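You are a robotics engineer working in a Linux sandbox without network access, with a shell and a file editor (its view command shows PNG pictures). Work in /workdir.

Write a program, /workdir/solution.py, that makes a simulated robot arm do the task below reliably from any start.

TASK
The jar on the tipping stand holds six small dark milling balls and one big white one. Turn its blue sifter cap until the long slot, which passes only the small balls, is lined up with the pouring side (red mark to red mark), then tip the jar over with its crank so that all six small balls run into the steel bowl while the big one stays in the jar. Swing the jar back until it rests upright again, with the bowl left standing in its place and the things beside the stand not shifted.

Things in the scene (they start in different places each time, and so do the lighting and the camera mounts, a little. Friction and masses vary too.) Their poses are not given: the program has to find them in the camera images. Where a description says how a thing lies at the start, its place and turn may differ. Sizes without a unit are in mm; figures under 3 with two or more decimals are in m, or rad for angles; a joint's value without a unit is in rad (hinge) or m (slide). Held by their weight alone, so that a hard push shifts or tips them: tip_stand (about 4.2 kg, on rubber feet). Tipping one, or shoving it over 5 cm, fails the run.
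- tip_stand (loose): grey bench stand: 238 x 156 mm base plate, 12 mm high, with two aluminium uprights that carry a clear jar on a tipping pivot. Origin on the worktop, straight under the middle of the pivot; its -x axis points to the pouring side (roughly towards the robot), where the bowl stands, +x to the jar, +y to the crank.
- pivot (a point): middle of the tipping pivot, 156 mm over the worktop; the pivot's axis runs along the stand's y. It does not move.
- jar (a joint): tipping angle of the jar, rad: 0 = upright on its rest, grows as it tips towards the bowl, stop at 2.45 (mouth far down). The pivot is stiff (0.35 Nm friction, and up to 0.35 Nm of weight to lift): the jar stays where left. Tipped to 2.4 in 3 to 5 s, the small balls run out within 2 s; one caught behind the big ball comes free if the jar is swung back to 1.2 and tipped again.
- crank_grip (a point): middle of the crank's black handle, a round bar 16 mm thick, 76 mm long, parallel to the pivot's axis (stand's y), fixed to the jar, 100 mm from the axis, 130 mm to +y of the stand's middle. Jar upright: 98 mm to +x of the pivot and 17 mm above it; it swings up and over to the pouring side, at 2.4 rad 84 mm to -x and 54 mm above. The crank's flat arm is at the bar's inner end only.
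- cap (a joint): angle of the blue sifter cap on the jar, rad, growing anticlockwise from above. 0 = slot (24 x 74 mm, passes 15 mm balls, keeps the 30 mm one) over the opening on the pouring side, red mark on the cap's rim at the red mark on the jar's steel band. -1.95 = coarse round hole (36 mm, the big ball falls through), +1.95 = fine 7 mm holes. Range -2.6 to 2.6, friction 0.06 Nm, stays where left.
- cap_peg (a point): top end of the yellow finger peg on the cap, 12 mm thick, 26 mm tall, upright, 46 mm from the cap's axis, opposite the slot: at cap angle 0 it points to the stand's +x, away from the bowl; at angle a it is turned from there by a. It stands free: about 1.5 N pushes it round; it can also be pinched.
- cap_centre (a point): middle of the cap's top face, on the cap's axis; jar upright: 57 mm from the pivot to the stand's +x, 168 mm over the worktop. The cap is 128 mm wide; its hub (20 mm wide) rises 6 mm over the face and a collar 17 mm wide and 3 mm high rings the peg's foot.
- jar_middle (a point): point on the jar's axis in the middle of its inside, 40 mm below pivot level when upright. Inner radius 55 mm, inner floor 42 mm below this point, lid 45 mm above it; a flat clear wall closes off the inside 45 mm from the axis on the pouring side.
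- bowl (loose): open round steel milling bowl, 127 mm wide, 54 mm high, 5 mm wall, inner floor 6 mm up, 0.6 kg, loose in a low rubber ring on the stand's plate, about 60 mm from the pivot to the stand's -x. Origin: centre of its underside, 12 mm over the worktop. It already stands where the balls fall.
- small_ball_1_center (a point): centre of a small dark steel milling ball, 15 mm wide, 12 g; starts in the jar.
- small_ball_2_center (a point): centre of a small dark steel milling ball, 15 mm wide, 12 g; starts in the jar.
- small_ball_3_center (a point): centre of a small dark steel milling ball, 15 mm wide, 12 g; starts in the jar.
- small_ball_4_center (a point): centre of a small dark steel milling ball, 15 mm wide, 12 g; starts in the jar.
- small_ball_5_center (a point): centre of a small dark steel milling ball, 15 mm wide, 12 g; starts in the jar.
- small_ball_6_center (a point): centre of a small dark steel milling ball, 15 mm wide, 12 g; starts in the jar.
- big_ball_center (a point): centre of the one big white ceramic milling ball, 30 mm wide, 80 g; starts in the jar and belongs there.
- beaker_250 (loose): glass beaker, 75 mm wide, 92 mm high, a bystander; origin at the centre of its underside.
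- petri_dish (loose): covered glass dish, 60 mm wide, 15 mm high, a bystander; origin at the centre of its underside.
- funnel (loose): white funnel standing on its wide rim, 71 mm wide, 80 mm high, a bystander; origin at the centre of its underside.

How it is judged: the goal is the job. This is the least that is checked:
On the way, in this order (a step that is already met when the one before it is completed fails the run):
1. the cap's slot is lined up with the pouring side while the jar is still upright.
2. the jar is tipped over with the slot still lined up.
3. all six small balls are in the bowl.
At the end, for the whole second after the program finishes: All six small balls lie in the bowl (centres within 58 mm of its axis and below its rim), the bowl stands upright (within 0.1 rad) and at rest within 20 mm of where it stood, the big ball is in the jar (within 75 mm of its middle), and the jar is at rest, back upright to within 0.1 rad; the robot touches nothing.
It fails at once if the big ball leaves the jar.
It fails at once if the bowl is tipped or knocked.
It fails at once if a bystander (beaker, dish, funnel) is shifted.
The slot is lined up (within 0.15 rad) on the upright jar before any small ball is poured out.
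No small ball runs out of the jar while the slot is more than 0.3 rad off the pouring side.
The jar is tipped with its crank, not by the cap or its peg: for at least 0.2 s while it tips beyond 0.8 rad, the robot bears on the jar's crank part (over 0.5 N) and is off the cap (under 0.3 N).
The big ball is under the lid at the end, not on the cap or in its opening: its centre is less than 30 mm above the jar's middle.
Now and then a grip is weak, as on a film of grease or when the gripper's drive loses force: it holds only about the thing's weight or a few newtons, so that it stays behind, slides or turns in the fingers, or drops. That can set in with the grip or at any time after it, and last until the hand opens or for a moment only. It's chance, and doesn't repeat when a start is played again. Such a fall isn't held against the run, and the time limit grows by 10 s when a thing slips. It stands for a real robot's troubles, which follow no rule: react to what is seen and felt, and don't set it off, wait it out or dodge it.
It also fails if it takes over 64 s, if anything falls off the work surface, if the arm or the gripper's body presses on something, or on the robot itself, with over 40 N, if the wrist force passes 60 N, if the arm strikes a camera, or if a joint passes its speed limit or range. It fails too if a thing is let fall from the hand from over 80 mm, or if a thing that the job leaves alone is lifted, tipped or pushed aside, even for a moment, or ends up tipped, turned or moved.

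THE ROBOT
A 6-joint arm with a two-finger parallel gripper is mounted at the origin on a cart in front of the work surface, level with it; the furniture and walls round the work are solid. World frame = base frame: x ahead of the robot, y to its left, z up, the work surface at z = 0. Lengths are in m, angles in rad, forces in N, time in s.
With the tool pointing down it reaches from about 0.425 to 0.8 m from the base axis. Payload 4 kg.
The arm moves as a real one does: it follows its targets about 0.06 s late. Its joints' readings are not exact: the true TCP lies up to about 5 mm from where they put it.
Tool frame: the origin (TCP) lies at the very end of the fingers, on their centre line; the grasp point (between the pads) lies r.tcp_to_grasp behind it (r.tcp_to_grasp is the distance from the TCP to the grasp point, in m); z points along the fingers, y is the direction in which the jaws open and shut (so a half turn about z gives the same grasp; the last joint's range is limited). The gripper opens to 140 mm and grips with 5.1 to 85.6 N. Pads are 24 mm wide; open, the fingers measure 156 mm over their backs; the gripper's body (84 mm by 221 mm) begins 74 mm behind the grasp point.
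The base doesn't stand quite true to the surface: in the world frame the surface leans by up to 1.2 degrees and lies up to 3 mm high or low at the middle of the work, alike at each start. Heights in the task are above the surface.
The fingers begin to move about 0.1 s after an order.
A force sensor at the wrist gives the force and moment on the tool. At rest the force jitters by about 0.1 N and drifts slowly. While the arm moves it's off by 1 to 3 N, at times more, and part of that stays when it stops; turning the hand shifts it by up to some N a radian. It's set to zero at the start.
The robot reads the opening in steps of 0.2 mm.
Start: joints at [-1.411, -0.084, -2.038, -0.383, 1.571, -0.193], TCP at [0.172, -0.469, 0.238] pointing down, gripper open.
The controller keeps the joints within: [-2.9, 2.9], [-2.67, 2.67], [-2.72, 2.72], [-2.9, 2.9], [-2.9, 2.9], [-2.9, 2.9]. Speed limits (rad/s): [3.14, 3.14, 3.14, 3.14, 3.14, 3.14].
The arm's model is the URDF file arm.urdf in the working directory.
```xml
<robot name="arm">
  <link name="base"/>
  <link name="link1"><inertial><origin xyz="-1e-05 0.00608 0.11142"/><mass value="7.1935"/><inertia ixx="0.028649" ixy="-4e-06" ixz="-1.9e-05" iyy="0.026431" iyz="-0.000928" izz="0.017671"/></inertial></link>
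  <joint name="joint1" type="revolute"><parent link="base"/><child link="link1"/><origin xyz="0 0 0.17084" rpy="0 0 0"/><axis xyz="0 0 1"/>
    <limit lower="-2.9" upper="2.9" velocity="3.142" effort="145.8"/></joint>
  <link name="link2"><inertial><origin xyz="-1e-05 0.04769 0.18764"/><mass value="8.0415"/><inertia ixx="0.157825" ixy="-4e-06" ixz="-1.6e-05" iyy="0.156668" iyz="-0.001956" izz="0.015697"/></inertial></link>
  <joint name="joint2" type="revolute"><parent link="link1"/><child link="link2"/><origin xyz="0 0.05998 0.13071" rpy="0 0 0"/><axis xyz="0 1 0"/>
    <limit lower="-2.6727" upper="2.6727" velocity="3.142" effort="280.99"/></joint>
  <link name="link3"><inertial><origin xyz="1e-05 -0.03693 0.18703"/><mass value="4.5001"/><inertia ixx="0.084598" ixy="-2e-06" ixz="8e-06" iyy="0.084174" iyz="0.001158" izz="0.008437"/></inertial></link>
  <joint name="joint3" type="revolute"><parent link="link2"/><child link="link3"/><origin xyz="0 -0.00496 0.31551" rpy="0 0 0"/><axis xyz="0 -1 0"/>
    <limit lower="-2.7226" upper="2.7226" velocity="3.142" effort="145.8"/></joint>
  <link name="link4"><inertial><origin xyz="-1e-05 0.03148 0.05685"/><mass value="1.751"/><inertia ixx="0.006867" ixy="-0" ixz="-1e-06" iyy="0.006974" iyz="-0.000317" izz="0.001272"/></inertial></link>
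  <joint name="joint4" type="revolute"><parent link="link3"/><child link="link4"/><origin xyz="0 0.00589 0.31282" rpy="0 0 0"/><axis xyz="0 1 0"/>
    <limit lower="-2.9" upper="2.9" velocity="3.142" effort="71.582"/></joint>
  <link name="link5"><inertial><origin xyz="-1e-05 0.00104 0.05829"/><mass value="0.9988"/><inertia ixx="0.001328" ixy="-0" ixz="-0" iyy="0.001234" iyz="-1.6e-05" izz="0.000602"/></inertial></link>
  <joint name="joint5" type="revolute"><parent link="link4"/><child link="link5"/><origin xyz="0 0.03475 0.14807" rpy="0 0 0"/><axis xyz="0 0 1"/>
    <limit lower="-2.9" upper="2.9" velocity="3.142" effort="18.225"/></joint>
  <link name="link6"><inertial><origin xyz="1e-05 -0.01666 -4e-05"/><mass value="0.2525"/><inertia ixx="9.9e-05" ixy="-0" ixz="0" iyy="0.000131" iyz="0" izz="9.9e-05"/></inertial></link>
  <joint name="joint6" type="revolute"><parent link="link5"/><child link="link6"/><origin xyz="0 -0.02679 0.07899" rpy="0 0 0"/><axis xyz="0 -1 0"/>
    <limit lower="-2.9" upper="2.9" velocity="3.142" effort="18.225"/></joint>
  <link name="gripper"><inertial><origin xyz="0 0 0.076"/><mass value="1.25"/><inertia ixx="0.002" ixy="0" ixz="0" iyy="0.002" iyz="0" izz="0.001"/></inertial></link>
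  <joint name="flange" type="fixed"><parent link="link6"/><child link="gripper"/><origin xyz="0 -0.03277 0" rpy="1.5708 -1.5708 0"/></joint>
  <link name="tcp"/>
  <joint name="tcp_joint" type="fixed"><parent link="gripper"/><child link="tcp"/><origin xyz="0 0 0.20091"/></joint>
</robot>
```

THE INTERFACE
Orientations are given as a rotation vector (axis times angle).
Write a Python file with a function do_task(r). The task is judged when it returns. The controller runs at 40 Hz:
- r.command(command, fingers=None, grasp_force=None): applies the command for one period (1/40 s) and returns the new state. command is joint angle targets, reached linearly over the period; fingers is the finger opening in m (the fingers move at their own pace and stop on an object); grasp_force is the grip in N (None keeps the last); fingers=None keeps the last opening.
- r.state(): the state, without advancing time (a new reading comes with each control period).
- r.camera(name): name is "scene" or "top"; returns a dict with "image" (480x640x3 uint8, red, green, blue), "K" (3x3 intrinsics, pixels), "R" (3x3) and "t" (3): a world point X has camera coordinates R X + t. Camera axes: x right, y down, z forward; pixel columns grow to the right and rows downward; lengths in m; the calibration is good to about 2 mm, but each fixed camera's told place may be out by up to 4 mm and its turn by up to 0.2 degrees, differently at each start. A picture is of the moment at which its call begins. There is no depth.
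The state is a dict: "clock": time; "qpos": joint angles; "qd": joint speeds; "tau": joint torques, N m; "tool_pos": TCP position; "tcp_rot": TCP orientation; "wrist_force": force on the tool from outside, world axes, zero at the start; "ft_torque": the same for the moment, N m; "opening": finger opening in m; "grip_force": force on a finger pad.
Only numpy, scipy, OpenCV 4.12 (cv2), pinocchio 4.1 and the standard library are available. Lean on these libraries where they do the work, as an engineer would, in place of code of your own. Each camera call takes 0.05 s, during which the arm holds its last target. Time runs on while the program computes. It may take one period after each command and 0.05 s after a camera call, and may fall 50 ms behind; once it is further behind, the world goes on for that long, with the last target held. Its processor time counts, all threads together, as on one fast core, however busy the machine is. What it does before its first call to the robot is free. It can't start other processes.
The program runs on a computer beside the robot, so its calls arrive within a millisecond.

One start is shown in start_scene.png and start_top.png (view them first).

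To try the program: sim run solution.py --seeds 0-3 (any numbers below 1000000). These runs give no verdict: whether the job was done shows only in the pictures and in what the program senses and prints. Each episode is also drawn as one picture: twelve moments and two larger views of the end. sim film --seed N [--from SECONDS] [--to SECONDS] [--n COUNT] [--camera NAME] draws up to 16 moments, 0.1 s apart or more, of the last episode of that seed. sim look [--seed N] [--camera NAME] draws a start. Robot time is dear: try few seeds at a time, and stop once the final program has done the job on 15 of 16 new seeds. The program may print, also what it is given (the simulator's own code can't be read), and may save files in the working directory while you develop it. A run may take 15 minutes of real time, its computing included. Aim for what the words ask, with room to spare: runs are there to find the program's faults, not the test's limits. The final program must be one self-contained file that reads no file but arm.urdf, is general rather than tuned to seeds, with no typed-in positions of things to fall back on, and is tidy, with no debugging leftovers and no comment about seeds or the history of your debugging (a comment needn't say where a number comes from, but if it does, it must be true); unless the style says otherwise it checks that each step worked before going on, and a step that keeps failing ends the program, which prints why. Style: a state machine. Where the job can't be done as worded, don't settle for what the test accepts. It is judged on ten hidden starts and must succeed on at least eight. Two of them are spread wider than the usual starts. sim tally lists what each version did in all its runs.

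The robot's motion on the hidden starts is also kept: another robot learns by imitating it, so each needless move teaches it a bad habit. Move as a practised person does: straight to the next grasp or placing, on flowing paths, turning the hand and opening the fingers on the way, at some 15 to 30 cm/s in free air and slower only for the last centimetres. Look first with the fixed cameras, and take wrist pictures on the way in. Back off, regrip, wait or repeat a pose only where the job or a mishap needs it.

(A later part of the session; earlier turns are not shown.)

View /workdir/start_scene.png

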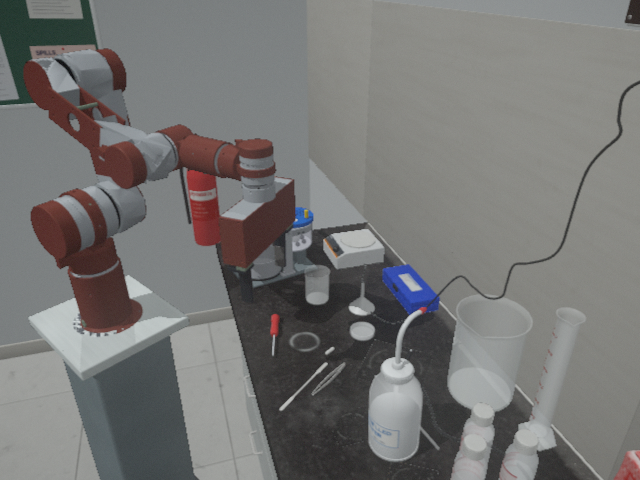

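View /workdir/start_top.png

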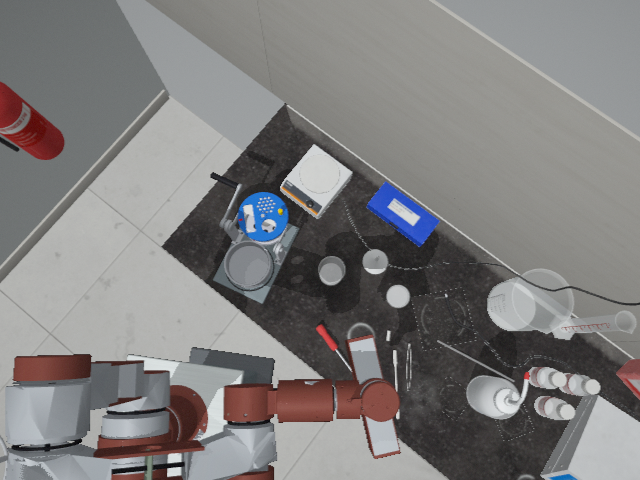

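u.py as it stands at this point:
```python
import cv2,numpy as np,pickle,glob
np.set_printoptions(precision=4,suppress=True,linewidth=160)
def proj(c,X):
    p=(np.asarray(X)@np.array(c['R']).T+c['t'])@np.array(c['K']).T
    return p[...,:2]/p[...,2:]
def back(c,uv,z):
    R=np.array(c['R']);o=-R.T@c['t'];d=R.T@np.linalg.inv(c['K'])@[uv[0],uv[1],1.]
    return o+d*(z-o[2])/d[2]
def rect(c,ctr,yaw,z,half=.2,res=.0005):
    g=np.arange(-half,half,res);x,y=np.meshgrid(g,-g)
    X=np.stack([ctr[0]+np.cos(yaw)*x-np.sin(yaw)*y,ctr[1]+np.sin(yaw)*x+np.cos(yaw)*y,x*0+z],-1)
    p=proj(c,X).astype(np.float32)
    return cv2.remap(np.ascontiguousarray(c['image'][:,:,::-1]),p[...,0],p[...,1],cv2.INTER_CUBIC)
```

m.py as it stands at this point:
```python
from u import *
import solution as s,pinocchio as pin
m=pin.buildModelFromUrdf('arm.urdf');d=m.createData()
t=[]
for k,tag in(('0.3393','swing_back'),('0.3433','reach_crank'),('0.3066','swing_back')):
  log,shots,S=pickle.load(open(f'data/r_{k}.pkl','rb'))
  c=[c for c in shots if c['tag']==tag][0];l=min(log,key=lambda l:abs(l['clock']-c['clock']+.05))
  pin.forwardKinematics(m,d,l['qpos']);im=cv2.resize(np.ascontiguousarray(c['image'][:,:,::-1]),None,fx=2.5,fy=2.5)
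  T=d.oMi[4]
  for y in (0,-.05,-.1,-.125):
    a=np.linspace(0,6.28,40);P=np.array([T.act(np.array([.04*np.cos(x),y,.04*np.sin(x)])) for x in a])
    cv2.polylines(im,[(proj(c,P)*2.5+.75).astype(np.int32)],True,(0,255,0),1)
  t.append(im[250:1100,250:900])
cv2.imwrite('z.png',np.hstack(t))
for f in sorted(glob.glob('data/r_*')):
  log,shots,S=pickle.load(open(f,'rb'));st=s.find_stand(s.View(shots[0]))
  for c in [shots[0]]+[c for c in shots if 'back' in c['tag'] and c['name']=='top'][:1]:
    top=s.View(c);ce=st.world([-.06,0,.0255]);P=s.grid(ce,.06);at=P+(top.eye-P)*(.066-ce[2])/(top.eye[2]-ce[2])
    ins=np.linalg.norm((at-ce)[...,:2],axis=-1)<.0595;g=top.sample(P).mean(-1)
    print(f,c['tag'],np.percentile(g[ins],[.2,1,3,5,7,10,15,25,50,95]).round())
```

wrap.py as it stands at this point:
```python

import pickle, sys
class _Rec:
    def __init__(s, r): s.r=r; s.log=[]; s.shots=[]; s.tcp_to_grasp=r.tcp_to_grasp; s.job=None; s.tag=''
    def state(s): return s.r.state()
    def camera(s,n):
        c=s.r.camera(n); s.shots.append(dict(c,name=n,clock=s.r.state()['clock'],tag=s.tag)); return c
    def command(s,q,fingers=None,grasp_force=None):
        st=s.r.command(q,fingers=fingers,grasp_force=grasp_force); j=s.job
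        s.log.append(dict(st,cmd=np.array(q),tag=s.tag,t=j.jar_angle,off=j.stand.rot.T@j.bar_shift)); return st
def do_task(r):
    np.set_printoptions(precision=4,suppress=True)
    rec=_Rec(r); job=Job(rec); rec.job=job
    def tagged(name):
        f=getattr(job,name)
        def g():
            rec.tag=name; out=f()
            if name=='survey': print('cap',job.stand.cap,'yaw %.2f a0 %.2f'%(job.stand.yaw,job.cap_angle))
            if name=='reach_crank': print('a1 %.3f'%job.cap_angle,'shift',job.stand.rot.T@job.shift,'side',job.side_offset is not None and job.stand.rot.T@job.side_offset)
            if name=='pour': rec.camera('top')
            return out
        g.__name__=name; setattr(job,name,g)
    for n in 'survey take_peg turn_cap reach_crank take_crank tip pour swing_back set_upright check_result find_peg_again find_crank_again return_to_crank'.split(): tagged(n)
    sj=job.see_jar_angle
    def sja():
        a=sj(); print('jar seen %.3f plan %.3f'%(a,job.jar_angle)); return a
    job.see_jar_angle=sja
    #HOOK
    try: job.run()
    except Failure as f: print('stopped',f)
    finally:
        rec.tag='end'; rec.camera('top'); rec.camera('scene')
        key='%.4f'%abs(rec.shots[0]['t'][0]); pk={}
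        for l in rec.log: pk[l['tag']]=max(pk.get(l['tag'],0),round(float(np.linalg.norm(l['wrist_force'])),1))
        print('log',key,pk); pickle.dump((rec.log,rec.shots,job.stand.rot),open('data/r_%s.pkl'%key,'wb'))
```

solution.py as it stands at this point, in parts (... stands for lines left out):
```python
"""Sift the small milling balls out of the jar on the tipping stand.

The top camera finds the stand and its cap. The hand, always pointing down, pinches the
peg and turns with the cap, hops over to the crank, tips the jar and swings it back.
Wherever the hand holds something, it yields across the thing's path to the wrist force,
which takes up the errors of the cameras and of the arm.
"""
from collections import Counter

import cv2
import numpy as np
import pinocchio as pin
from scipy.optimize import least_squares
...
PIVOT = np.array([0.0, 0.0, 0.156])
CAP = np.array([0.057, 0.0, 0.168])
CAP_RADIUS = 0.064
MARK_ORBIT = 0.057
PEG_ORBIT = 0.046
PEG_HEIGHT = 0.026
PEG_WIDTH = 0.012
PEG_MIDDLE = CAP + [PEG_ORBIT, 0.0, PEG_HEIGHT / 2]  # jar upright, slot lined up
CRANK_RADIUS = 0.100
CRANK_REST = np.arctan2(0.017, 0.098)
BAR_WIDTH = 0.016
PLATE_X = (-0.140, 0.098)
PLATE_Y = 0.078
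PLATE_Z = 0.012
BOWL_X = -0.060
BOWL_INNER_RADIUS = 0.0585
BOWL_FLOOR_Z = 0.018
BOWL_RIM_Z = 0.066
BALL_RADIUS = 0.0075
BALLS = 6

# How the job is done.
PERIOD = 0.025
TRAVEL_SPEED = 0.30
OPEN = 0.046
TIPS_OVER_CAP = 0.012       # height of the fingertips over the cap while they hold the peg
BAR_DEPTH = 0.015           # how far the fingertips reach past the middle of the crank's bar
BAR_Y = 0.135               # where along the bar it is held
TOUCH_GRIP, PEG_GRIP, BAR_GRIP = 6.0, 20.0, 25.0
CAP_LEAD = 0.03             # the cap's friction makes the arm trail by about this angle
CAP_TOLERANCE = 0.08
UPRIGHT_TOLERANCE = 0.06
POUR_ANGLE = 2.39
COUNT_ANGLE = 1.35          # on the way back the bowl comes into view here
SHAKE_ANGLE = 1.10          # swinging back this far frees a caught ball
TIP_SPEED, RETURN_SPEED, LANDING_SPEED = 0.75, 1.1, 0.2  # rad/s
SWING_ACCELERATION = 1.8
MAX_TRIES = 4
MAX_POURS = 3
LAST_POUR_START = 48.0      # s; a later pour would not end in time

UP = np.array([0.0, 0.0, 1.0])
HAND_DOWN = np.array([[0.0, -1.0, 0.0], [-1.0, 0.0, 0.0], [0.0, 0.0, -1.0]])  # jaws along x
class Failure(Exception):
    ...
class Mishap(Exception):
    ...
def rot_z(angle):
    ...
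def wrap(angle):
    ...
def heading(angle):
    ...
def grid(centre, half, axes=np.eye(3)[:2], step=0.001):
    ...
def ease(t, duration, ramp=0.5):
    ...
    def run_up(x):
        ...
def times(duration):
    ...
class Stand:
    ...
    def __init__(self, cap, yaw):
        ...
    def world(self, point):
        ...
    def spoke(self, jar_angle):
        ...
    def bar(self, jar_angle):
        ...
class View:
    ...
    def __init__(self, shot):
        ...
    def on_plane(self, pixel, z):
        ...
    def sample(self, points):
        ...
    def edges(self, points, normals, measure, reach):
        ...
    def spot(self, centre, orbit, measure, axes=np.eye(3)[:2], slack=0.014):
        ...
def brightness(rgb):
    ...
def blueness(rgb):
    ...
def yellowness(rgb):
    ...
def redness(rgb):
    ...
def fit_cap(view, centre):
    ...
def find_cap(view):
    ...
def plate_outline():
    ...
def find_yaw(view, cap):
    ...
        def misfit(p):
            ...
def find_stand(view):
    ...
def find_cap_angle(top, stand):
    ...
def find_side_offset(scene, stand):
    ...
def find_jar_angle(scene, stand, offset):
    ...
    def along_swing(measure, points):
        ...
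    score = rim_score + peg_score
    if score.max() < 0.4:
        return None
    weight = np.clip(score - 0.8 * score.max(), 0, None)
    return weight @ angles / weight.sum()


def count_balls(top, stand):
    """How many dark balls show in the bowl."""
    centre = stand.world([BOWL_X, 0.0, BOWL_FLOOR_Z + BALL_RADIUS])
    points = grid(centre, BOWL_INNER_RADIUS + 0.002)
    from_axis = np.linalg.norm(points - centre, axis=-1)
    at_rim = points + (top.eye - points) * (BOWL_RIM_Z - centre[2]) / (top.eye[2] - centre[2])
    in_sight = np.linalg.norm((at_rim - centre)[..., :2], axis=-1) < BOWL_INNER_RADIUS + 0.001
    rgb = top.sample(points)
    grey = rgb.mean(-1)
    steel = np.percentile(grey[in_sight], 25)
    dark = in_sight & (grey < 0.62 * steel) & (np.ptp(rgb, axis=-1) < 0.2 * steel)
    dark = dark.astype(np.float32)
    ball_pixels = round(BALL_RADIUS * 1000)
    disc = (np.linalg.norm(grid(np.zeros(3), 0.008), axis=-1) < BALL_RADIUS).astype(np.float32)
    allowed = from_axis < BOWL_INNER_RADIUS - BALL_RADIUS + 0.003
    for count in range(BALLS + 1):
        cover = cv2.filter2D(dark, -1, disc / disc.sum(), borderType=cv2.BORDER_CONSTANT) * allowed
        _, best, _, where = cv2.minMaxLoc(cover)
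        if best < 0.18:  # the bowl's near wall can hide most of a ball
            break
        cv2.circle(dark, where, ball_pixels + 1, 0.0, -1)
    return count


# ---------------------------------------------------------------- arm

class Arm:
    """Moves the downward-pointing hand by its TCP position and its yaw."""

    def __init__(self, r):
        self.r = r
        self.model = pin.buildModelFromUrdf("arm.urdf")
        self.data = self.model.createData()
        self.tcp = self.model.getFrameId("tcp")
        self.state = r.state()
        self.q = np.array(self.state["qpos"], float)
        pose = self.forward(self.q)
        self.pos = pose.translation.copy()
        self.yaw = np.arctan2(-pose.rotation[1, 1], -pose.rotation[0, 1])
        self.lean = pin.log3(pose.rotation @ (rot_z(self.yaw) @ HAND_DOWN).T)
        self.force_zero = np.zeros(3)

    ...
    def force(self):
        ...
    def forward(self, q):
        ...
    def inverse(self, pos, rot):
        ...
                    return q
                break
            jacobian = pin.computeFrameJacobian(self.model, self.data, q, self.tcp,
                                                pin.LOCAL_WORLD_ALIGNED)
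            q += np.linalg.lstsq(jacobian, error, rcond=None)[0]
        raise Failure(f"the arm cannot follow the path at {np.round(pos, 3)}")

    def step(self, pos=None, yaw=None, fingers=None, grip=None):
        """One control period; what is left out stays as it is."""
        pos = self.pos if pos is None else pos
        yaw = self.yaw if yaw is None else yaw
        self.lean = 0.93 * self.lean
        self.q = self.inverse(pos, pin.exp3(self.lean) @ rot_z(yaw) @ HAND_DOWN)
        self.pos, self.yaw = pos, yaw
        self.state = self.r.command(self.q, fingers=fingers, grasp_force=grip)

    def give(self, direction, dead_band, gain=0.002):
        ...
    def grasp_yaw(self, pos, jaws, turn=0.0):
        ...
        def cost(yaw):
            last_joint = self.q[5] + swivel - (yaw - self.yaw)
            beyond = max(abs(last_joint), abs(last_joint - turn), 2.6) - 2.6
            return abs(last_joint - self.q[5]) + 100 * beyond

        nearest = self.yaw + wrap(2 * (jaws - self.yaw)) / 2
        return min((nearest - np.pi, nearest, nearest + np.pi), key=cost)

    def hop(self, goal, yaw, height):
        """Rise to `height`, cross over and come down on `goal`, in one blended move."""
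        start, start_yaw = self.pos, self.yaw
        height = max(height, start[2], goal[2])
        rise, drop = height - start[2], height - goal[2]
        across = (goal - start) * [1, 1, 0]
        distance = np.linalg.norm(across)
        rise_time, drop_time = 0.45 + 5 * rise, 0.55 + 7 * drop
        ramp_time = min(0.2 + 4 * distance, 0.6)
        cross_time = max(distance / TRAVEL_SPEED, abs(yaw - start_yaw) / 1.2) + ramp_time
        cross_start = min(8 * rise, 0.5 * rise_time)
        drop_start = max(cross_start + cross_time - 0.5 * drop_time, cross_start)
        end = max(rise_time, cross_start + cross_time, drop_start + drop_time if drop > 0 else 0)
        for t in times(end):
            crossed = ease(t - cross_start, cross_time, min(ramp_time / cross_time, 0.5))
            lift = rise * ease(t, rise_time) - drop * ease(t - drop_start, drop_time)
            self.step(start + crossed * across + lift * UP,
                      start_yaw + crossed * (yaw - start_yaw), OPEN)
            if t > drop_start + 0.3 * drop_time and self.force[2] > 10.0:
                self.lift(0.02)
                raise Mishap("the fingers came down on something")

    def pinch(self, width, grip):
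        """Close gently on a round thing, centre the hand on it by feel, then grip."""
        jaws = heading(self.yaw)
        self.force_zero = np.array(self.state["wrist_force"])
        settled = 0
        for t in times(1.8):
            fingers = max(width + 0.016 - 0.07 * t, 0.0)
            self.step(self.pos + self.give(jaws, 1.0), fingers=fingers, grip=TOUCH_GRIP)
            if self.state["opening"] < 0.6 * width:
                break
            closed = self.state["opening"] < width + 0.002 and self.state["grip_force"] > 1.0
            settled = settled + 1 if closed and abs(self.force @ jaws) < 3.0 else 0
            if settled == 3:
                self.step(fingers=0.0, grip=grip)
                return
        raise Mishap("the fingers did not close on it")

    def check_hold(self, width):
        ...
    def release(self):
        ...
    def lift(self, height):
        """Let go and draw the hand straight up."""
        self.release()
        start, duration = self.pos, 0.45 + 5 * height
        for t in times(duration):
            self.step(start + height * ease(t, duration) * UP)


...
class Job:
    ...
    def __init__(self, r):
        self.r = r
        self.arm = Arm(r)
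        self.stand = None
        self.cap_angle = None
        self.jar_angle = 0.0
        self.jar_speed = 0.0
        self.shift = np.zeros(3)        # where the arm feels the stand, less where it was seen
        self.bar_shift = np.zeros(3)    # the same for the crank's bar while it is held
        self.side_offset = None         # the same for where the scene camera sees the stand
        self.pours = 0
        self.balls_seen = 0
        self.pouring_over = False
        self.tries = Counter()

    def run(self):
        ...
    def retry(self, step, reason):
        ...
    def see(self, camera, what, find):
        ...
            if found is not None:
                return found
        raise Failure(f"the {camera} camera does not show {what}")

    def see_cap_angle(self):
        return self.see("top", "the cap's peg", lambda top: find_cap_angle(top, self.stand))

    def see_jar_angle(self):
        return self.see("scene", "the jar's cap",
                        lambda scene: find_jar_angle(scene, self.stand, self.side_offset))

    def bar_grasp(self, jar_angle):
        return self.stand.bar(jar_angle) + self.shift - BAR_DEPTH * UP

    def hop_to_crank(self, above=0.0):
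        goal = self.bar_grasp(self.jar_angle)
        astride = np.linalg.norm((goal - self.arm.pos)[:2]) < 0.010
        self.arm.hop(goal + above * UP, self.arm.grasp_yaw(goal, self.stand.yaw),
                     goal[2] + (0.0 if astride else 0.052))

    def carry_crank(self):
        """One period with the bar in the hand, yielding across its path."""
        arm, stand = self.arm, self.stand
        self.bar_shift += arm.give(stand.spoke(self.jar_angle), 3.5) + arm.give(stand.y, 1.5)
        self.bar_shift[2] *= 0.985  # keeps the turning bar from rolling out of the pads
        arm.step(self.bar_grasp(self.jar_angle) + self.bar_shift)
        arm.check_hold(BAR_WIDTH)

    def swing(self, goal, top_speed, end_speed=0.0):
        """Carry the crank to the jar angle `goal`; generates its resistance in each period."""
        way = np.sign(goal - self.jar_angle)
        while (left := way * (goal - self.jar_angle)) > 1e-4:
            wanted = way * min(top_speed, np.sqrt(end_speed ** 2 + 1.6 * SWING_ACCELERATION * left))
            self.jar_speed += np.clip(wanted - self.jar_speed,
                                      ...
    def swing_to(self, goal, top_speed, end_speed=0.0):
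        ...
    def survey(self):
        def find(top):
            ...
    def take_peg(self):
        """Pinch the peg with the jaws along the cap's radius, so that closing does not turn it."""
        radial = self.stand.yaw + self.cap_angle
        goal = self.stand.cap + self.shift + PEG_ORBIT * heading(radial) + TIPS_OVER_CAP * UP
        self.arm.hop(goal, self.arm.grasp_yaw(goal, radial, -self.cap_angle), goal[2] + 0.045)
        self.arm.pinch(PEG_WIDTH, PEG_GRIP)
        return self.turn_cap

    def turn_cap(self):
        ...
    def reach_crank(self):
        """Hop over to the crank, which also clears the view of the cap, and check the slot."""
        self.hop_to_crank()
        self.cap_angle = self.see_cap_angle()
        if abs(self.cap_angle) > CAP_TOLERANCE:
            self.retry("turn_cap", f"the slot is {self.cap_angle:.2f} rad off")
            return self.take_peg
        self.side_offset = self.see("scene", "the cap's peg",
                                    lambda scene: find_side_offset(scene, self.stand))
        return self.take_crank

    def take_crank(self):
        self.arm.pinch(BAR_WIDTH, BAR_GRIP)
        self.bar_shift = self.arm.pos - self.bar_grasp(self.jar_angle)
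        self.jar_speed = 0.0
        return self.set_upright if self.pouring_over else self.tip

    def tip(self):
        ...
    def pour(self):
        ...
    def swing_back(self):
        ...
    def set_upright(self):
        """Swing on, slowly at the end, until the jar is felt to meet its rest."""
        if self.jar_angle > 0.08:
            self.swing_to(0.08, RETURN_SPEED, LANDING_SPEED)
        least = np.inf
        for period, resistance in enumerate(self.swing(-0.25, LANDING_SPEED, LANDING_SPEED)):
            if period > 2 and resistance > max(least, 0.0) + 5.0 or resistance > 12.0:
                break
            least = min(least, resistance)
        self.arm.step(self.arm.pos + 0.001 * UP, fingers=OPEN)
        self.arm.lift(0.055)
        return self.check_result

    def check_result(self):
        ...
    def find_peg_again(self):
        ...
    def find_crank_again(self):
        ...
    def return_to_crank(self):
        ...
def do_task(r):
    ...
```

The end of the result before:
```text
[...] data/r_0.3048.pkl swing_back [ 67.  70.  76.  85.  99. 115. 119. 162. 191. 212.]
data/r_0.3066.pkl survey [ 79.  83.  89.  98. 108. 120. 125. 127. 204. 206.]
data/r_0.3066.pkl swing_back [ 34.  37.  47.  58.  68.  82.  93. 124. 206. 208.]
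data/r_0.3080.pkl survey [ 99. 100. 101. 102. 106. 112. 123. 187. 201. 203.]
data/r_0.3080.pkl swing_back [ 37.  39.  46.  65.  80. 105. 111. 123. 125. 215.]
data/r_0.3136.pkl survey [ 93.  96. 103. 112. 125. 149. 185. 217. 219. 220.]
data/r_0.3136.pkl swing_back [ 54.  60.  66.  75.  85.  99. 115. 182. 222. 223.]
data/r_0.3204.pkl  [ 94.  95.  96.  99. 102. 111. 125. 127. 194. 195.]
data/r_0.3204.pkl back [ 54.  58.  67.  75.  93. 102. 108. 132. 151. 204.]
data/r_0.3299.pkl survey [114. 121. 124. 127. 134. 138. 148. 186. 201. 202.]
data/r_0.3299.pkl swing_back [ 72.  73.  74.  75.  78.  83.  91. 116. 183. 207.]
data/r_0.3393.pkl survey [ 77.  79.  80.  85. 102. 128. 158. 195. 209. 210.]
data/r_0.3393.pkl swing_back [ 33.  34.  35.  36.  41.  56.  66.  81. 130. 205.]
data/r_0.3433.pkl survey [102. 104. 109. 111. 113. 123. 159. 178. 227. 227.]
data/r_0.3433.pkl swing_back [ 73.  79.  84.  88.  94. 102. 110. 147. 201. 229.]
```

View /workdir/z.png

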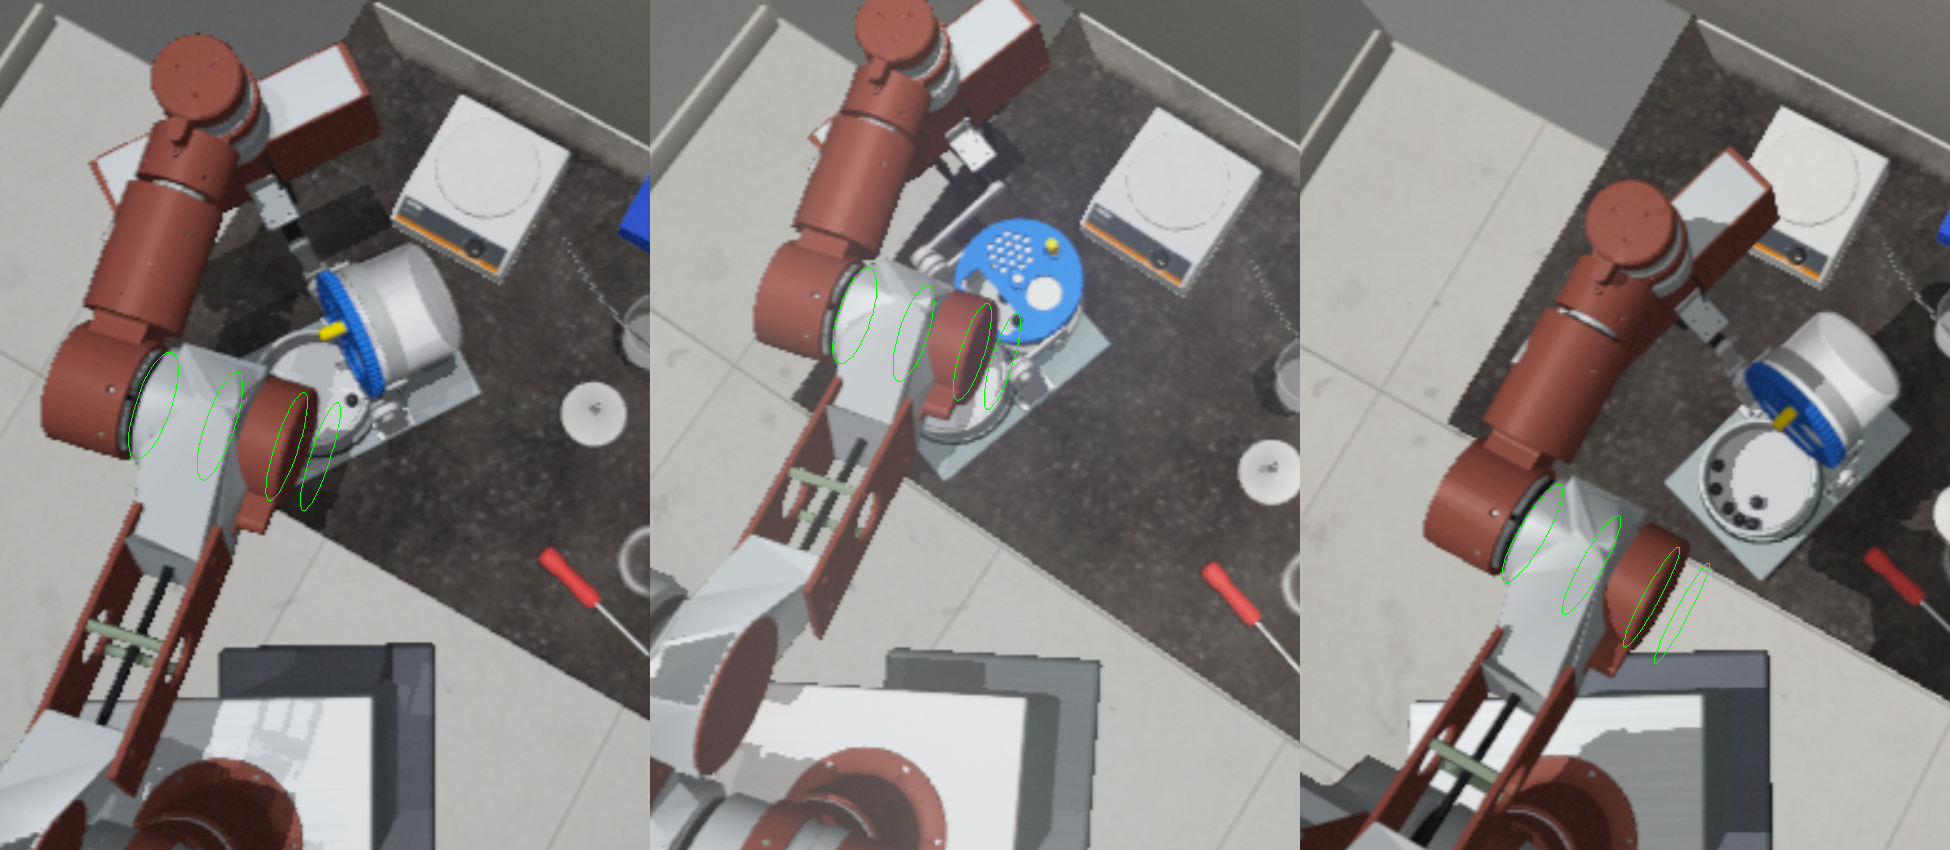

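```bash
cd /workdir; cat > m.py <<'E'
from u import *
import solution as s,pinocchio as pin
m=pin.buildModelFromUrdf('arm.urdf');d=m.createData();f=m.getFrameId('tcp')
def ik(p,R):
    q=np.array([-.2,.3,-1.7,-.4,1.57,-1.2])
    for i in range(100):
        pin.framesForwardKinematics(m,d,q);T=d.oMf[f]
        e=np.r_[p-T.translation,pin.log3(R@T.rotation.T)]
        if np.linalg.norm(e)<1e-5:return q
        J=pin.computeFrameJacobian(m,d,q,f,pin.LOCAL_WORLD_ALIGNED)
        q=q+.6*J.T@np.linalg.solve(J@J.T+1e-4*np.eye(6),e)
eye=np.array([.255,-.33,1.43])
def clear(q,pt,r):
    pin.forwardKinematics(m,d,q);T=d.oMi[4]
    P=np.array([T.act(np.array([.047*np.cos(x),y,.047*np.sin(x)])) for x in np.linspace(0,6.28,16) for y in(-.105,-.05,.05)]+[d.oMi[3].act(np.array([x,-.075,z])) for x in(-.04,.04) for z in np.linspace(0,.3,12)])
    P=eye+(P-eye)*((pt[2]-eye[2])/(P[:,2]-eye[2]))[:,None]
    return np.linalg.norm(P-pt,axis=1).min()-r
ST=[(.613,-.075,-.54),(.64,-.05,-.5),(.62,-.08,-.9),(.526,-.208,-1.12),(.564,-.138,-.8),(.58,-.13,-1.2),(.52,-.22,-1.35),(.46,-.31,-.81),(.46,-.31,-1.2),(.48,-.27,-.3),(.44,-.3,-.5),(.6,-.1,-.2)]
for lean,pitch in((0,0),(.3,0),(.5,0),(0,.3),(.3,.3),(.3,.5),(0,.5)):
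  print('lean',lean,'pitch',pitch)
  for x,y,yaw in ST:
    st=s.Stand(np.array([x,y,.168]),yaw);o=[]
    def Q(th,pi):
        R=st.rot@pin.rpy.rpyToMatrix(-lean,-pi,0)@s.rot_z(np.pi)@s.HAND_DOWN
        return ik(st.bar(th)+.015*R[:,2],R)
    q0,q1,q2=Q(0,0),Q(1.35,pitch),Q(2.39,pitch)
    print('  ',x,y,yaw,'q3',[q is not None and round(float(q[2]),2) for q in(q0,q1,q2)],'bowl %s'%(q1 is not None and round(1e3*clear(q1,st.world([-.06,0,.066]),.058))),'peg %s'%(q0 is not None and round(1e3*clear(q0,st.world(s.PEG_MIDDLE),.008))))
E
python3 m.py
```

```text
lean 0 pitch 0
   0.613 -0.075 -0.54 q3 [-1.31, -1.53, -1.88] bowl 5 peg 75
   0.64 -0.05 -0.5 q3 [-1.18, -1.42, -1.79] bowl 6 peg 69
   0.62 -0.08 -0.9 q3 [-1.12, -1.29, -1.58] bowl -43 peg 29
   0.526 -0.208 -1.12 q3 [-1.44, -1.56, -1.83] bowl -52 peg 55
   0.564 -0.138 -0.8 q3 [-1.43, -1.6, -1.9] bowl -25 peg 68
   0.58 -0.13 -1.2 q3 [-1.24, -1.32, -1.54] bowl -43 peg 20
   0.52 -0.22 -1.35 q3 [-1.4, -1.47, -1.68] bowl -31 peg 42
   0.46 -0.31 -0.81 q3 [-1.68, -1.87, -2.2] bowl 33 peg 129
   0.46 -0.31 -1.2 q3 [-1.53, -1.67, -1.96] bowl -22 peg 80
   0.48 -0.27 -0.3 q3 [-1.9, -2.07, -2.42] bowl 129 peg 192
   0.44 -0.3 -0.5 q3 [-1.91, -2.08, -2.42] bowl 112 peg 180
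   0.6 -0.1 -0.2 q3 [-1.55, -1.78, -2.15] bowl 61 peg 130
lean 0.3 pitch 0
   0.613 -0.075 -0.54 q3 [-1.02, -1.25, -1.61] bowl 73 peg 100
   0.64 -0.05 -0.5 q3 [-0.86, -1.12, -1.51] bowl 79 peg 101
   0.62 -0.08 -0.9 q3 [-0.59, -0.78, -1.15] bowl 41 peg 58
   0.526 -0.208 -1.12 q3 [-1.06, -1.16, -1.45] bowl -13 peg 46
   0.564 -0.138 -0.8 q3 [-1.11, -1.27, -1.59] bowl 38 peg 79
   0.58 -0.13 -1.2 q3 [-0.7, -0.75, -1.06] bowl 0 peg 27
   0.52 -0.22 -1.35 q3 [-0.94, -0.98, -1.24] bowl -47 peg 16
   0.46 -0.31 -0.81 q3 [-1.52, -1.69, -2.02] bowl 44 peg 114
   0.46 -0.31 -1.2 q3 [-1.22, -1.34, -1.63] bowl -24 peg 48
   0.48 -0.27 -0.3 q3 [-1.89, -2.07, -2.42] bowl 146 peg 198
   0.44 -0.3 -0.5 q3 [-1.86, -2.03, -2.36] bowl 117 peg 178
   0.6 -0.1 -0.2 q3 [-1.45, -1.68, -2.04] bowl 115 peg 149
lean 0.5 pitch 0
   0.613 -0.075 -0.54 q3 [-0.75, -1.0, -1.39] bowl 129 peg 132
   0.64 -0.05 -0.5 q3 [-0.52, -0.85, -1.29] bowl 140 peg 134
   0.62 -0.08 -0.9 q3 [False, False, -0.74] bowl False peg False
   0.526 -0.208 -1.12 q3 [-0.68, -0.79, -1.14] bowl 52 peg 76
   0.564 -0.138 -0.8 q3 [-0.82, -0.98, -1.34] bowl 96 peg 110
   0.58 -0.13 -1.2 q3 [False, False, -0.53] bowl False peg False
   0.52 -0.22 -1.35 q3 [-0.39, -0.42, -0.84] bowl -3 peg 48
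   0.46 -0.31 -0.81 q3 [-1.38, -1.55, -1.87] bowl 78 peg 131
   0.46 -0.31 -1.2 q3 [-0.94, -1.05, -1.38] bowl 17 peg 76
   0.48 -0.27 -0.3 q3 [-1.87, -2.06, -2.4] bowl 165 peg 210
   0.44 -0.3 -0.5 q3 [-1.81, -1.98, -2.3] bowl 136 peg 187
   0.6 -0.1 -0.2 q3 [-1.36, -1.59, -1.95] bowl 151 peg 172
lean 0 pitch 0.3
   0.613 -0.075 -0.54 q3 [-1.31, -1.84, -2.13] bowl 41 peg 75
   0.64 -0.05 -0.5 q3 [-1.18, -1.75, -2.04] bowl 37 peg 69
   0.62 -0.08 -0.9 q3 [-1.12, -1.54, -1.76] bowl -6 peg 29
   0.526 -0.208 -1.12 q3 [-1.44, -1.8, -1.99] bowl -4 peg 55
   0.564 -0.138 -0.8 q3 [-1.43, -1.87, -2.12] bowl 24 peg 68
   0.58 -0.13 -1.2 q3 [-1.24, -1.51, -1.66] bowl -35 peg 20
   0.52 -0.22 -1.35 q3 [-1.4, -1.65, -1.8] bowl -36 peg 42
   0.46 -0.31 -0.81 q3 [-1.68, -2.18, -2.48] bowl 103 peg 129
   0.46 -0.31 -1.2 q3 [-1.53, -1.93, -2.15] bowl 28 peg 80
   0.48 -0.27 -0.3 q3 [-1.9, -2.42, -2.75] bowl 200 peg 192
   0.44 -0.3 -0.5 q3 [-1.91, -2.42, -2.75] bowl 181 peg 180
   0.6 -0.1 -0.2 q3 [-1.55, -2.12, -2.46] bowl 111 peg 130
lean 0.3 pitch 0.3
   0.613 -0.075 -0.54 q3 [-1.02, -1.6, -1.89] bowl 82 peg 100
   0.64 -0.05 -0.5 q3 [-0.86, -1.51, -1.8] bowl 85 peg 101
   0.62 -0.08 -0.9 q3 [-0.59, -1.15, -1.39] bowl 47 peg 58
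   0.526 -0.208 -1.12 q3 [-1.06, -1.45, -1.65] bowl 22 peg 46
   0.564 -0.138 -0.8 q3 [-1.11, -1.59, -1.83] bowl 58 peg 79
   0.58 -0.13 -1.2 q3 [-0.7, -1.03, -1.22] bowl 14 peg 27
   0.52 -0.22 -1.35 q3 [-0.94, -1.22, -1.39] bowl -10 peg 16
   0.46 -0.31 -0.81 q3 [-1.52, -2.02, -2.3] bowl 89 peg 114
   0.46 -0.31 -1.2 q3 [-1.22, -1.63, -1.85] bowl 15 peg 48
   0.48 -0.27 -0.3 q3 [-1.89, -2.4, -2.73] bowl 190 peg 198
   0.44 -0.3 -0.5 q3 [-1.86, -2.36, -2.67] bowl 165 peg 178
   0.6 -0.1 -0.2 q3 [-1.45, -2.02, -2.35] bowl 130 peg 149
lean 0.3 pitch 0.5
   0.613 -0.075 -0.54 q3 [-1.02, -1.78, -2.03] bowl 93 peg 100
   0.64 -0.05 -0.5 q3 [-0.86, -1.69, -1.95] bowl 93 peg 101
   0.62 -0.08 -0.9 q3 [-0.59, -1.32, -1.5] bowl 61 peg 58
   0.526 -0.208 -1.12 q3 [-1.06, -1.59, -1.75] bowl 43 peg 46
   0.564 -0.138 -0.8 q3 [-1.11, -1.75, -1.95] bowl 74 peg 79
   0.58 -0.13 -1.2 q3 [-0.7, -1.16, -1.28] bowl 35 peg 27
   0.52 -0.22 -1.35 q3 [-0.94, -1.34, -1.45] bowl 16 peg 16
   0.46 -0.31 -0.81 q3 [-1.52, -2.19, -2.45] bowl 113 peg 114
   0.46 -0.31 -1.2 q3 [-1.22, -1.79, -1.97] bowl 43 peg 48
   0.48 -0.27 -0.3 q3 [-1.89, -2.56, -2.87] bowl 204 peg 198
   0.44 -0.3 -0.5 q3 [-1.86, -2.52, -2.83] bowl 181 peg 178
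   0.6 -0.1 -0.2 q3 [-1.45, -2.18, -2.49] bowl 142 peg 149
lean 0 pitch 0.5
   0.613 -0.075 -0.54 q3 [-1.31, -1.98, -2.23] bowl 65 peg 75
   0.64 -0.05 -0.5 q3 [-1.18, -1.89, -2.15] bowl 60 peg 69
   0.62 -0.08 -0.9 q3 [-1.12, -1.66, -1.84] bowl 19 peg 29
   0.526 -0.208 -1.12 q3 [-1.44, -1.91, -2.07] bowl 26 peg 55
   0.564 -0.138 -0.8 q3 [-1.43, -2.0, -2.21] bowl 52 peg 68
   0.58 -0.13 -1.2 q3 [-1.24, -1.6, -1.71] bowl -4 peg 20
   0.52 -0.22 -1.35 q3 [-1.4, -1.74, -1.85] bowl -4 peg 42
   0.46 -0.31 -0.81 q3 [-1.68, -2.33, -2.61] bowl 126 peg 129
   0.46 -0.31 -1.2 q3 [-1.53, -2.05, -2.24] bowl 53 peg 80
   0.48 -0.27 -0.3 q3 [-1.9, -2.6, -2.93] bowl 225 peg 192
   0.44 -0.3 -0.5 q3 [-1.91, -2.6, -2.92] bowl 203 peg 180
   0.6 -0.1 -0.2 q3 [-1.55, -2.28, -2.59] bowl 137 peg 130
```

```bash
cd /workdir; python3 - <<'E'
s=open('solution.py').read()
def rep(a,b):
    global s
    assert s.count(a)==1,a
    s=s.replace(a,b)
def between(a,b,new):
    global s
    i=s.index(a);j=s.index(b,i);s=s[:i]+new+s[j:]
rep("The hand, always pointing down, pinches the\npeg and turns with the cap, hops over to the crank, tips the jar and swings it back.",
    "The hand pinches the peg from above and turns\nwith the cap, hops over to the crank, tips the jar, and counts the balls as it swings back.")
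rep("BAR_DEPTH = 0.015 ","BAR_DEPTH = 0.017 ")
rep('"""Moves the downward-pointing hand by its TCP position and its yaw."""','"""Moves the hand by its TCP position, its yaw and its tilt (a rotation vector) off vertical."""')
rep("self.lean = pin.log3","self.tilt = pin.log3")
between("    def step(self","    def give",'''    def step(self, pos=None, yaw=None, tilt=None, fingers=None, grip=None):
        """One control period; what is left out stays as it is."""
        pos = self.pos if pos is None else pos
        yaw = self.yaw if yaw is None else yaw
        tilt = self.tilt if tilt is None else tilt
        self.q = self.inverse(pos, pin.exp3(tilt) @ rot_z(yaw) @ HAND_DOWN)
        self.pos, self.yaw, self.tilt = pos, yaw, tilt
        self.state = self.r.command(self.q, fingers=fingers, grasp_force=grip)

''')
between("    def hop(self","        distance =",'''    def hop(self, goal, yaw, clearance, tilt=np.zeros(3)):
        """Rise to `clearance` over `goal`, cross over and come down on it, in one blended move."""
        start, start_yaw, start_tilt = self.pos, self.yaw, self.tilt
        up = pin.exp3(tilt) @ UP
        above = (start - goal) @ up
        drop = max(clearance, above, 0.0)
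        rise = drop - above
        across = goal - start + above * up
''')
rep('''            self.step(start + crossed * across + lift * UP,
                      start_yaw + crossed * (yaw - start_yaw), OPEN)
            if t > drop_start + 0.3 * drop_time and self.force[2] > 10.0:''','''            self.step(start + crossed * across + lift * up, start_yaw + crossed * (yaw - start_yaw),
                      start_tilt + crossed * (tilt - start_tilt), OPEN)
            if t > drop_start + 0.3 * drop_time and self.force @ up > 10.0:''')
rep("jaws = heading(self.yaw)","jaws = pin.exp3(self.tilt) @ heading(self.yaw)")
rep('''draw the hand straight up."""
        self.release()
        start, duration = self.pos, 0.45 + 5 * height''','''draw the hand straight back."""
        self.release()
        start, up, duration = self.pos, pin.exp3(self.tilt) @ UP, 0.45 + 5 * height''')
rep("height * ease(t, duration) * UP","height * ease(t, duration) * up")
rep("-self.cap_angle), goal[2] + 0.045)","-self.cap_angle), 0.045)")
between("    def see_jar_angle","    def carry_crank",'''    def see_jar_angle(self):
        return self.see("scene", "the jar's cap", lambda scene: find_jar_angle(
            scene, self.stand, self.side_offset)) - self.upright_reading

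    def bar_grasp(self):
        """TCP position and hand tilt for holding the bar at the jar's present angle.

        Where the stand is turned away from the arm, the forearm would hide the bowl from
        the top camera, so there the hand leans over with the crank.
        """
        stand = self.stand
        turned_away = wrap(np.arctan2(stand.cap[1], stand.cap[0]) - stand.yaw)
        tilt = -stand.y * np.clip(turned_away - 0.2, 0.0, 0.7) * ease(self.jar_angle, 1.6, 0.3)
        return stand.bar(self.jar_angle) + self.shift - BAR_DEPTH * pin.exp3(tilt) @ UP, tilt

    def hop_to_crank(self, above=0.0):
        goal, tilt = self.bar_grasp()
        astride = np.linalg.norm(np.cross(goal - self.arm.pos, pin.exp3(tilt) @ UP)) < 0.010
        self.arm.hop(goal + above * UP, self.arm.grasp_yaw(goal, self.stand.yaw),
                     0.0 if astride else 0.054 - above, tilt)

''')
rep("        arm.step(self.bar_grasp(self.jar_angle) + self.bar_shift)","        pos, tilt = self.bar_grasp()\n        arm.step(pos + self.bar_shift, tilt=tilt)")
rep("self.arm.pos - self.bar_grasp(self.jar_angle)","self.arm.pos - self.bar_grasp()[0]")
rep('''        self.side_offset = self.see("scene", "the cap's peg",
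                                    lambda scene: find_side_offset(scene, self.stand))
''','''
        def find_upright(scene):
            self.side_offset = find_side_offset(scene, self.stand)
            if self.side_offset is None:
                return None
            return find_jar_angle(scene, self.stand, self.side_offset)

        self.upright_reading = self.see("scene", "the cap and its peg", find_upright)
''')
rep("        self.pours = 0\n","        self.upright_reading = None     # what that camera reads for the upright jar\n        self.pours = 0\n")
rep('''        if self.jar_angle > 0.08:
            self.swing_to(0.08,''','''        if self.jar_angle > LANDING_ANGLE:
            self.swing_to(LANDING_ANGLE,''')
rep("TIP_SPEED, RETURN","LANDING_ANGLE = 0.12        # from here the jar is lowered slowly onto its rest\nTIP_SPEED, RETURN")
between("def count_balls","# ---------------------------------------------------------------- arm",'''def count_balls(top, stand):
    """How many dark balls show in the bowl."""
    centre = stand.world([BOWL_X, 0.0, BOWL_FLOOR_Z + BALL_RADIUS])
    points = grid(centre, BOWL_INNER_RADIUS + 0.002)
    at_rim = points + (top.eye - points) * (BOWL_RIM_Z - centre[2]) / (top.eye[2] - centre[2])
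    in_sight = np.linalg.norm((at_rim - centre)[..., :2], axis=-1) < BOWL_INNER_RADIUS
    in_bowl = np.linalg.norm(points - centre, axis=-1) < BOWL_INNER_RADIUS - BALL_RADIUS + 0.003
    surroundings = top.sample(grid(stand.world(np.zeros(3)), 0.15, step=0.004)).mean(-1)
    black, white = np.percentile(surroundings, [3, 97])
    rgb = top.sample(points)
    grey = (rgb.mean(-1) - black) / (white - black)
    colourless = np.ptp(rgb, axis=-1) < 0.12 * (white - black)
    dark = (in_sight & colourless & (grey < 0.3)).astype(np.float32)
    disc = np.linalg.norm(grid(np.zeros(3), 0.008), axis=-1) < BALL_RADIUS
    disc = disc / disc.sum()
    for count in range(BALLS):
        cover = cv2.filter2D(dark, -1, disc, borderType=cv2.BORDER_CONSTANT) * in_bowl
        _, best, _, where = cv2.minMaxLoc(cover)
        if best < 0.18:  # the bowl's near wall can hide most of a ball
            return count
        cv2.circle(dark, where, 9, 0.0, -1)
    return BALLS


''')
open('solution.py','w').write(s)
E
cat > b.py <<'E'
from u import *
import solution as s,inspect,sys
src=inspect.getsource(s.count_balls).replace("range(BALLS)","range(8)").replace("        if best <","        L.append((best,where))\n        if best <").replace("    disc = np.l","    L.append((rgb,dark.copy()))\n    disc = np.l")
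t=[]
for f in (['data/r_%s.pkl'%k for k in sys.argv[1:]] or sorted(glob.glob('data/r_*'))):
  log,shots,S=pickle.load(open(f,'rb'));st=s.find_stand(s.View(shots[0]))
  for c in [c for c in shots if 'back' in c['tag'] and c['name']=='top'][:2]:
    s.L=L=[];exec(src,s.__dict__);n=s.count_balls(s.View(c),st);rgb,dark=L[0]
    print(f,n,[round(b,2) for b,_ in L[1:]])
    im=cv2.resize(rgb[...,::-1].astype(np.uint8),None,fx=3,fy=3,interpolation=cv2.INTER_CUBIC)
    cv2.drawContours(im,cv2.findContours(cv2.resize(dark.astype(np.uint8),None,fx=3,fy=3),cv2.RETR_LIST,1)[0],-1,(0,255,0),1)
    for b,w in L[1:]:
        if b>=.18:cv2.circle(im,(3*w[0]+1,3*w[1]+1),3,(0,0,255),-1)
    cv2.putText(im,f[7:13],(3,15),0,.5,(0,255,255),1);t.append(im)
while len(t)%5:t.append(t[0]*0)
cv2.imwrite('z.png',np.vstack([np.hstack(t[i:i+5]) for i in range(0,len(t),5)]))
E
cat solution.py wrap.py > dev.py;  sim run dev.py --seeds 7,10,15; python3 b.py
```

View /workdir/z.png

```text
seed 7: ran (30.45 s, 0.05 s of it while the program computed)
  peaks (forces smoothed over 0.04 s; joint_speed as a share of its limit): {'wrist_N': 11.78, 'joint_speed': 0.33}
  printed:
    cap [ 0.5259 -0.2079  0.168 ] yaw -1.12 a0 -1.62
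    a1 -0.020 shift [-0.0021  0.      0.    ] side [-0.0015 -0.      0.0057]
    jar seen 2.408 plan 2.390
    only 5 balls show in the bowl; tipping again
    jar seen 2.426 plan 2.390
    only 5 balls show in the bowl; tipping again
    jar seen 2.427 plan 2.390
    jar seen 0.000 plan -0.080
    stopped after 3 pours only 1 balls show in the bowl
    log 0.3393 {'take_peg': 12.5, 'turn_cap': 3.5, 'reach_crank': 3.0, 'take_crank': 1.7, 'tip': 13.6, 'pour': 6.2, 'swing_back': 10.7, 'set_upright': 12.5}
seed 10: ran (18.56 s, 0.06 s of it while the program computed)
  peaks (forces smoothed over 0.04 s; joint_speed as a share of its limit): {'wrist_N': 11.11, 'joint_speed': 0.33}
  printed:
    cap [ 0.5179 -0.2143  0.168 ] yaw -1.02 a0 -1.61
    a1 -0.008 shift [-0.0015 -0.      0.    ] side [0.0005 0.     0.0092]
    jar seen 2.381 plan 2.390
    jar seen -0.000 plan -0.090
    done: six balls are in the bowl and the jar is upright
    log 0.3299 {'take_peg': 9.5, 'turn_cap': 3.0, 'reach_crank': 2.5, 'take_crank': 4.1, 'tip': 12.6, 'pour': 6.8, 'swing_back': 9.5, 'set_upright': 12.1}
seed 15: ran (18.61 s, 0.06 s of it while the program computed)
  peaks (forces smoothed over 0.04 s; joint_speed as a share of its limit): {'wrist_N': 11.69, 'joint_speed': 0.31}
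  printed:
    cap [ 0.5637 -0.1381  0.168 ] yaw -0.80 a0 -1.19
    a1 0.013 shift [0.0001 0.     0.    ] side [0.0061 0.     0.0078]
    jar seen 2.437 plan 2.390
    jar seen -0.000 plan -0.090
    done: six balls are in the bowl and the jar is upright
    log 0.3433 {'take_peg': 7.9, 'turn_cap': 4.0, 'reach_crank': 2.8, 'take_crank': 4.4, 'tip': 12.4, 'pour': 5.0, 'swing_back': 10.3, 'set_upright': 12.2}
seed 7 drawn, picture: /workdir/pics/film_18_7.png
seed 10 drawn, picture: /workdir/pics/film_18_10.png
seed 15 drawn, picture: /workdir/pics/film_18_15.png
3 run
data/r_0.3048.pkl 6 [0.88, 0.81, 0.76, 0.75, 0.67, 0.66, 0.02]
data/r_0.3066.pkl 6 [0.98, 0.98, 0.92, 0.92, 0.81, 0.6, 0.06]
data/r_0.3080.pkl 6 [1.0, 0.98, 0.97, 0.89, 0.56, 0.35, 0.01]
data/r_0.3136.pkl 6 [0.86, 0.67, 0.62, 0.58, 0.55, 0.48, 0.06]
data/r_0.3204.pkl 6 [0.84, 0.84, 0.73, 0.71, 0.66, 0.47, 0.0]
data/r_0.3299.pkl 6 [0.83, 0.81, 0.79, 0.75, 0.72, 0.5, 0.0]
data/r_0.3393.pkl 5 [0.82, 0.77, 0.67, 0.67, 0.61, 0.15]
data/r_0.3393.pkl 5 [0.83, 0.77, 0.68, 0.67, 0.61, 0.12]
data/r_0.3433.pkl 6 [0.93, 0.86, 0.79, 0.79, 0.63, 0.46, 0.41, 0.41]
```

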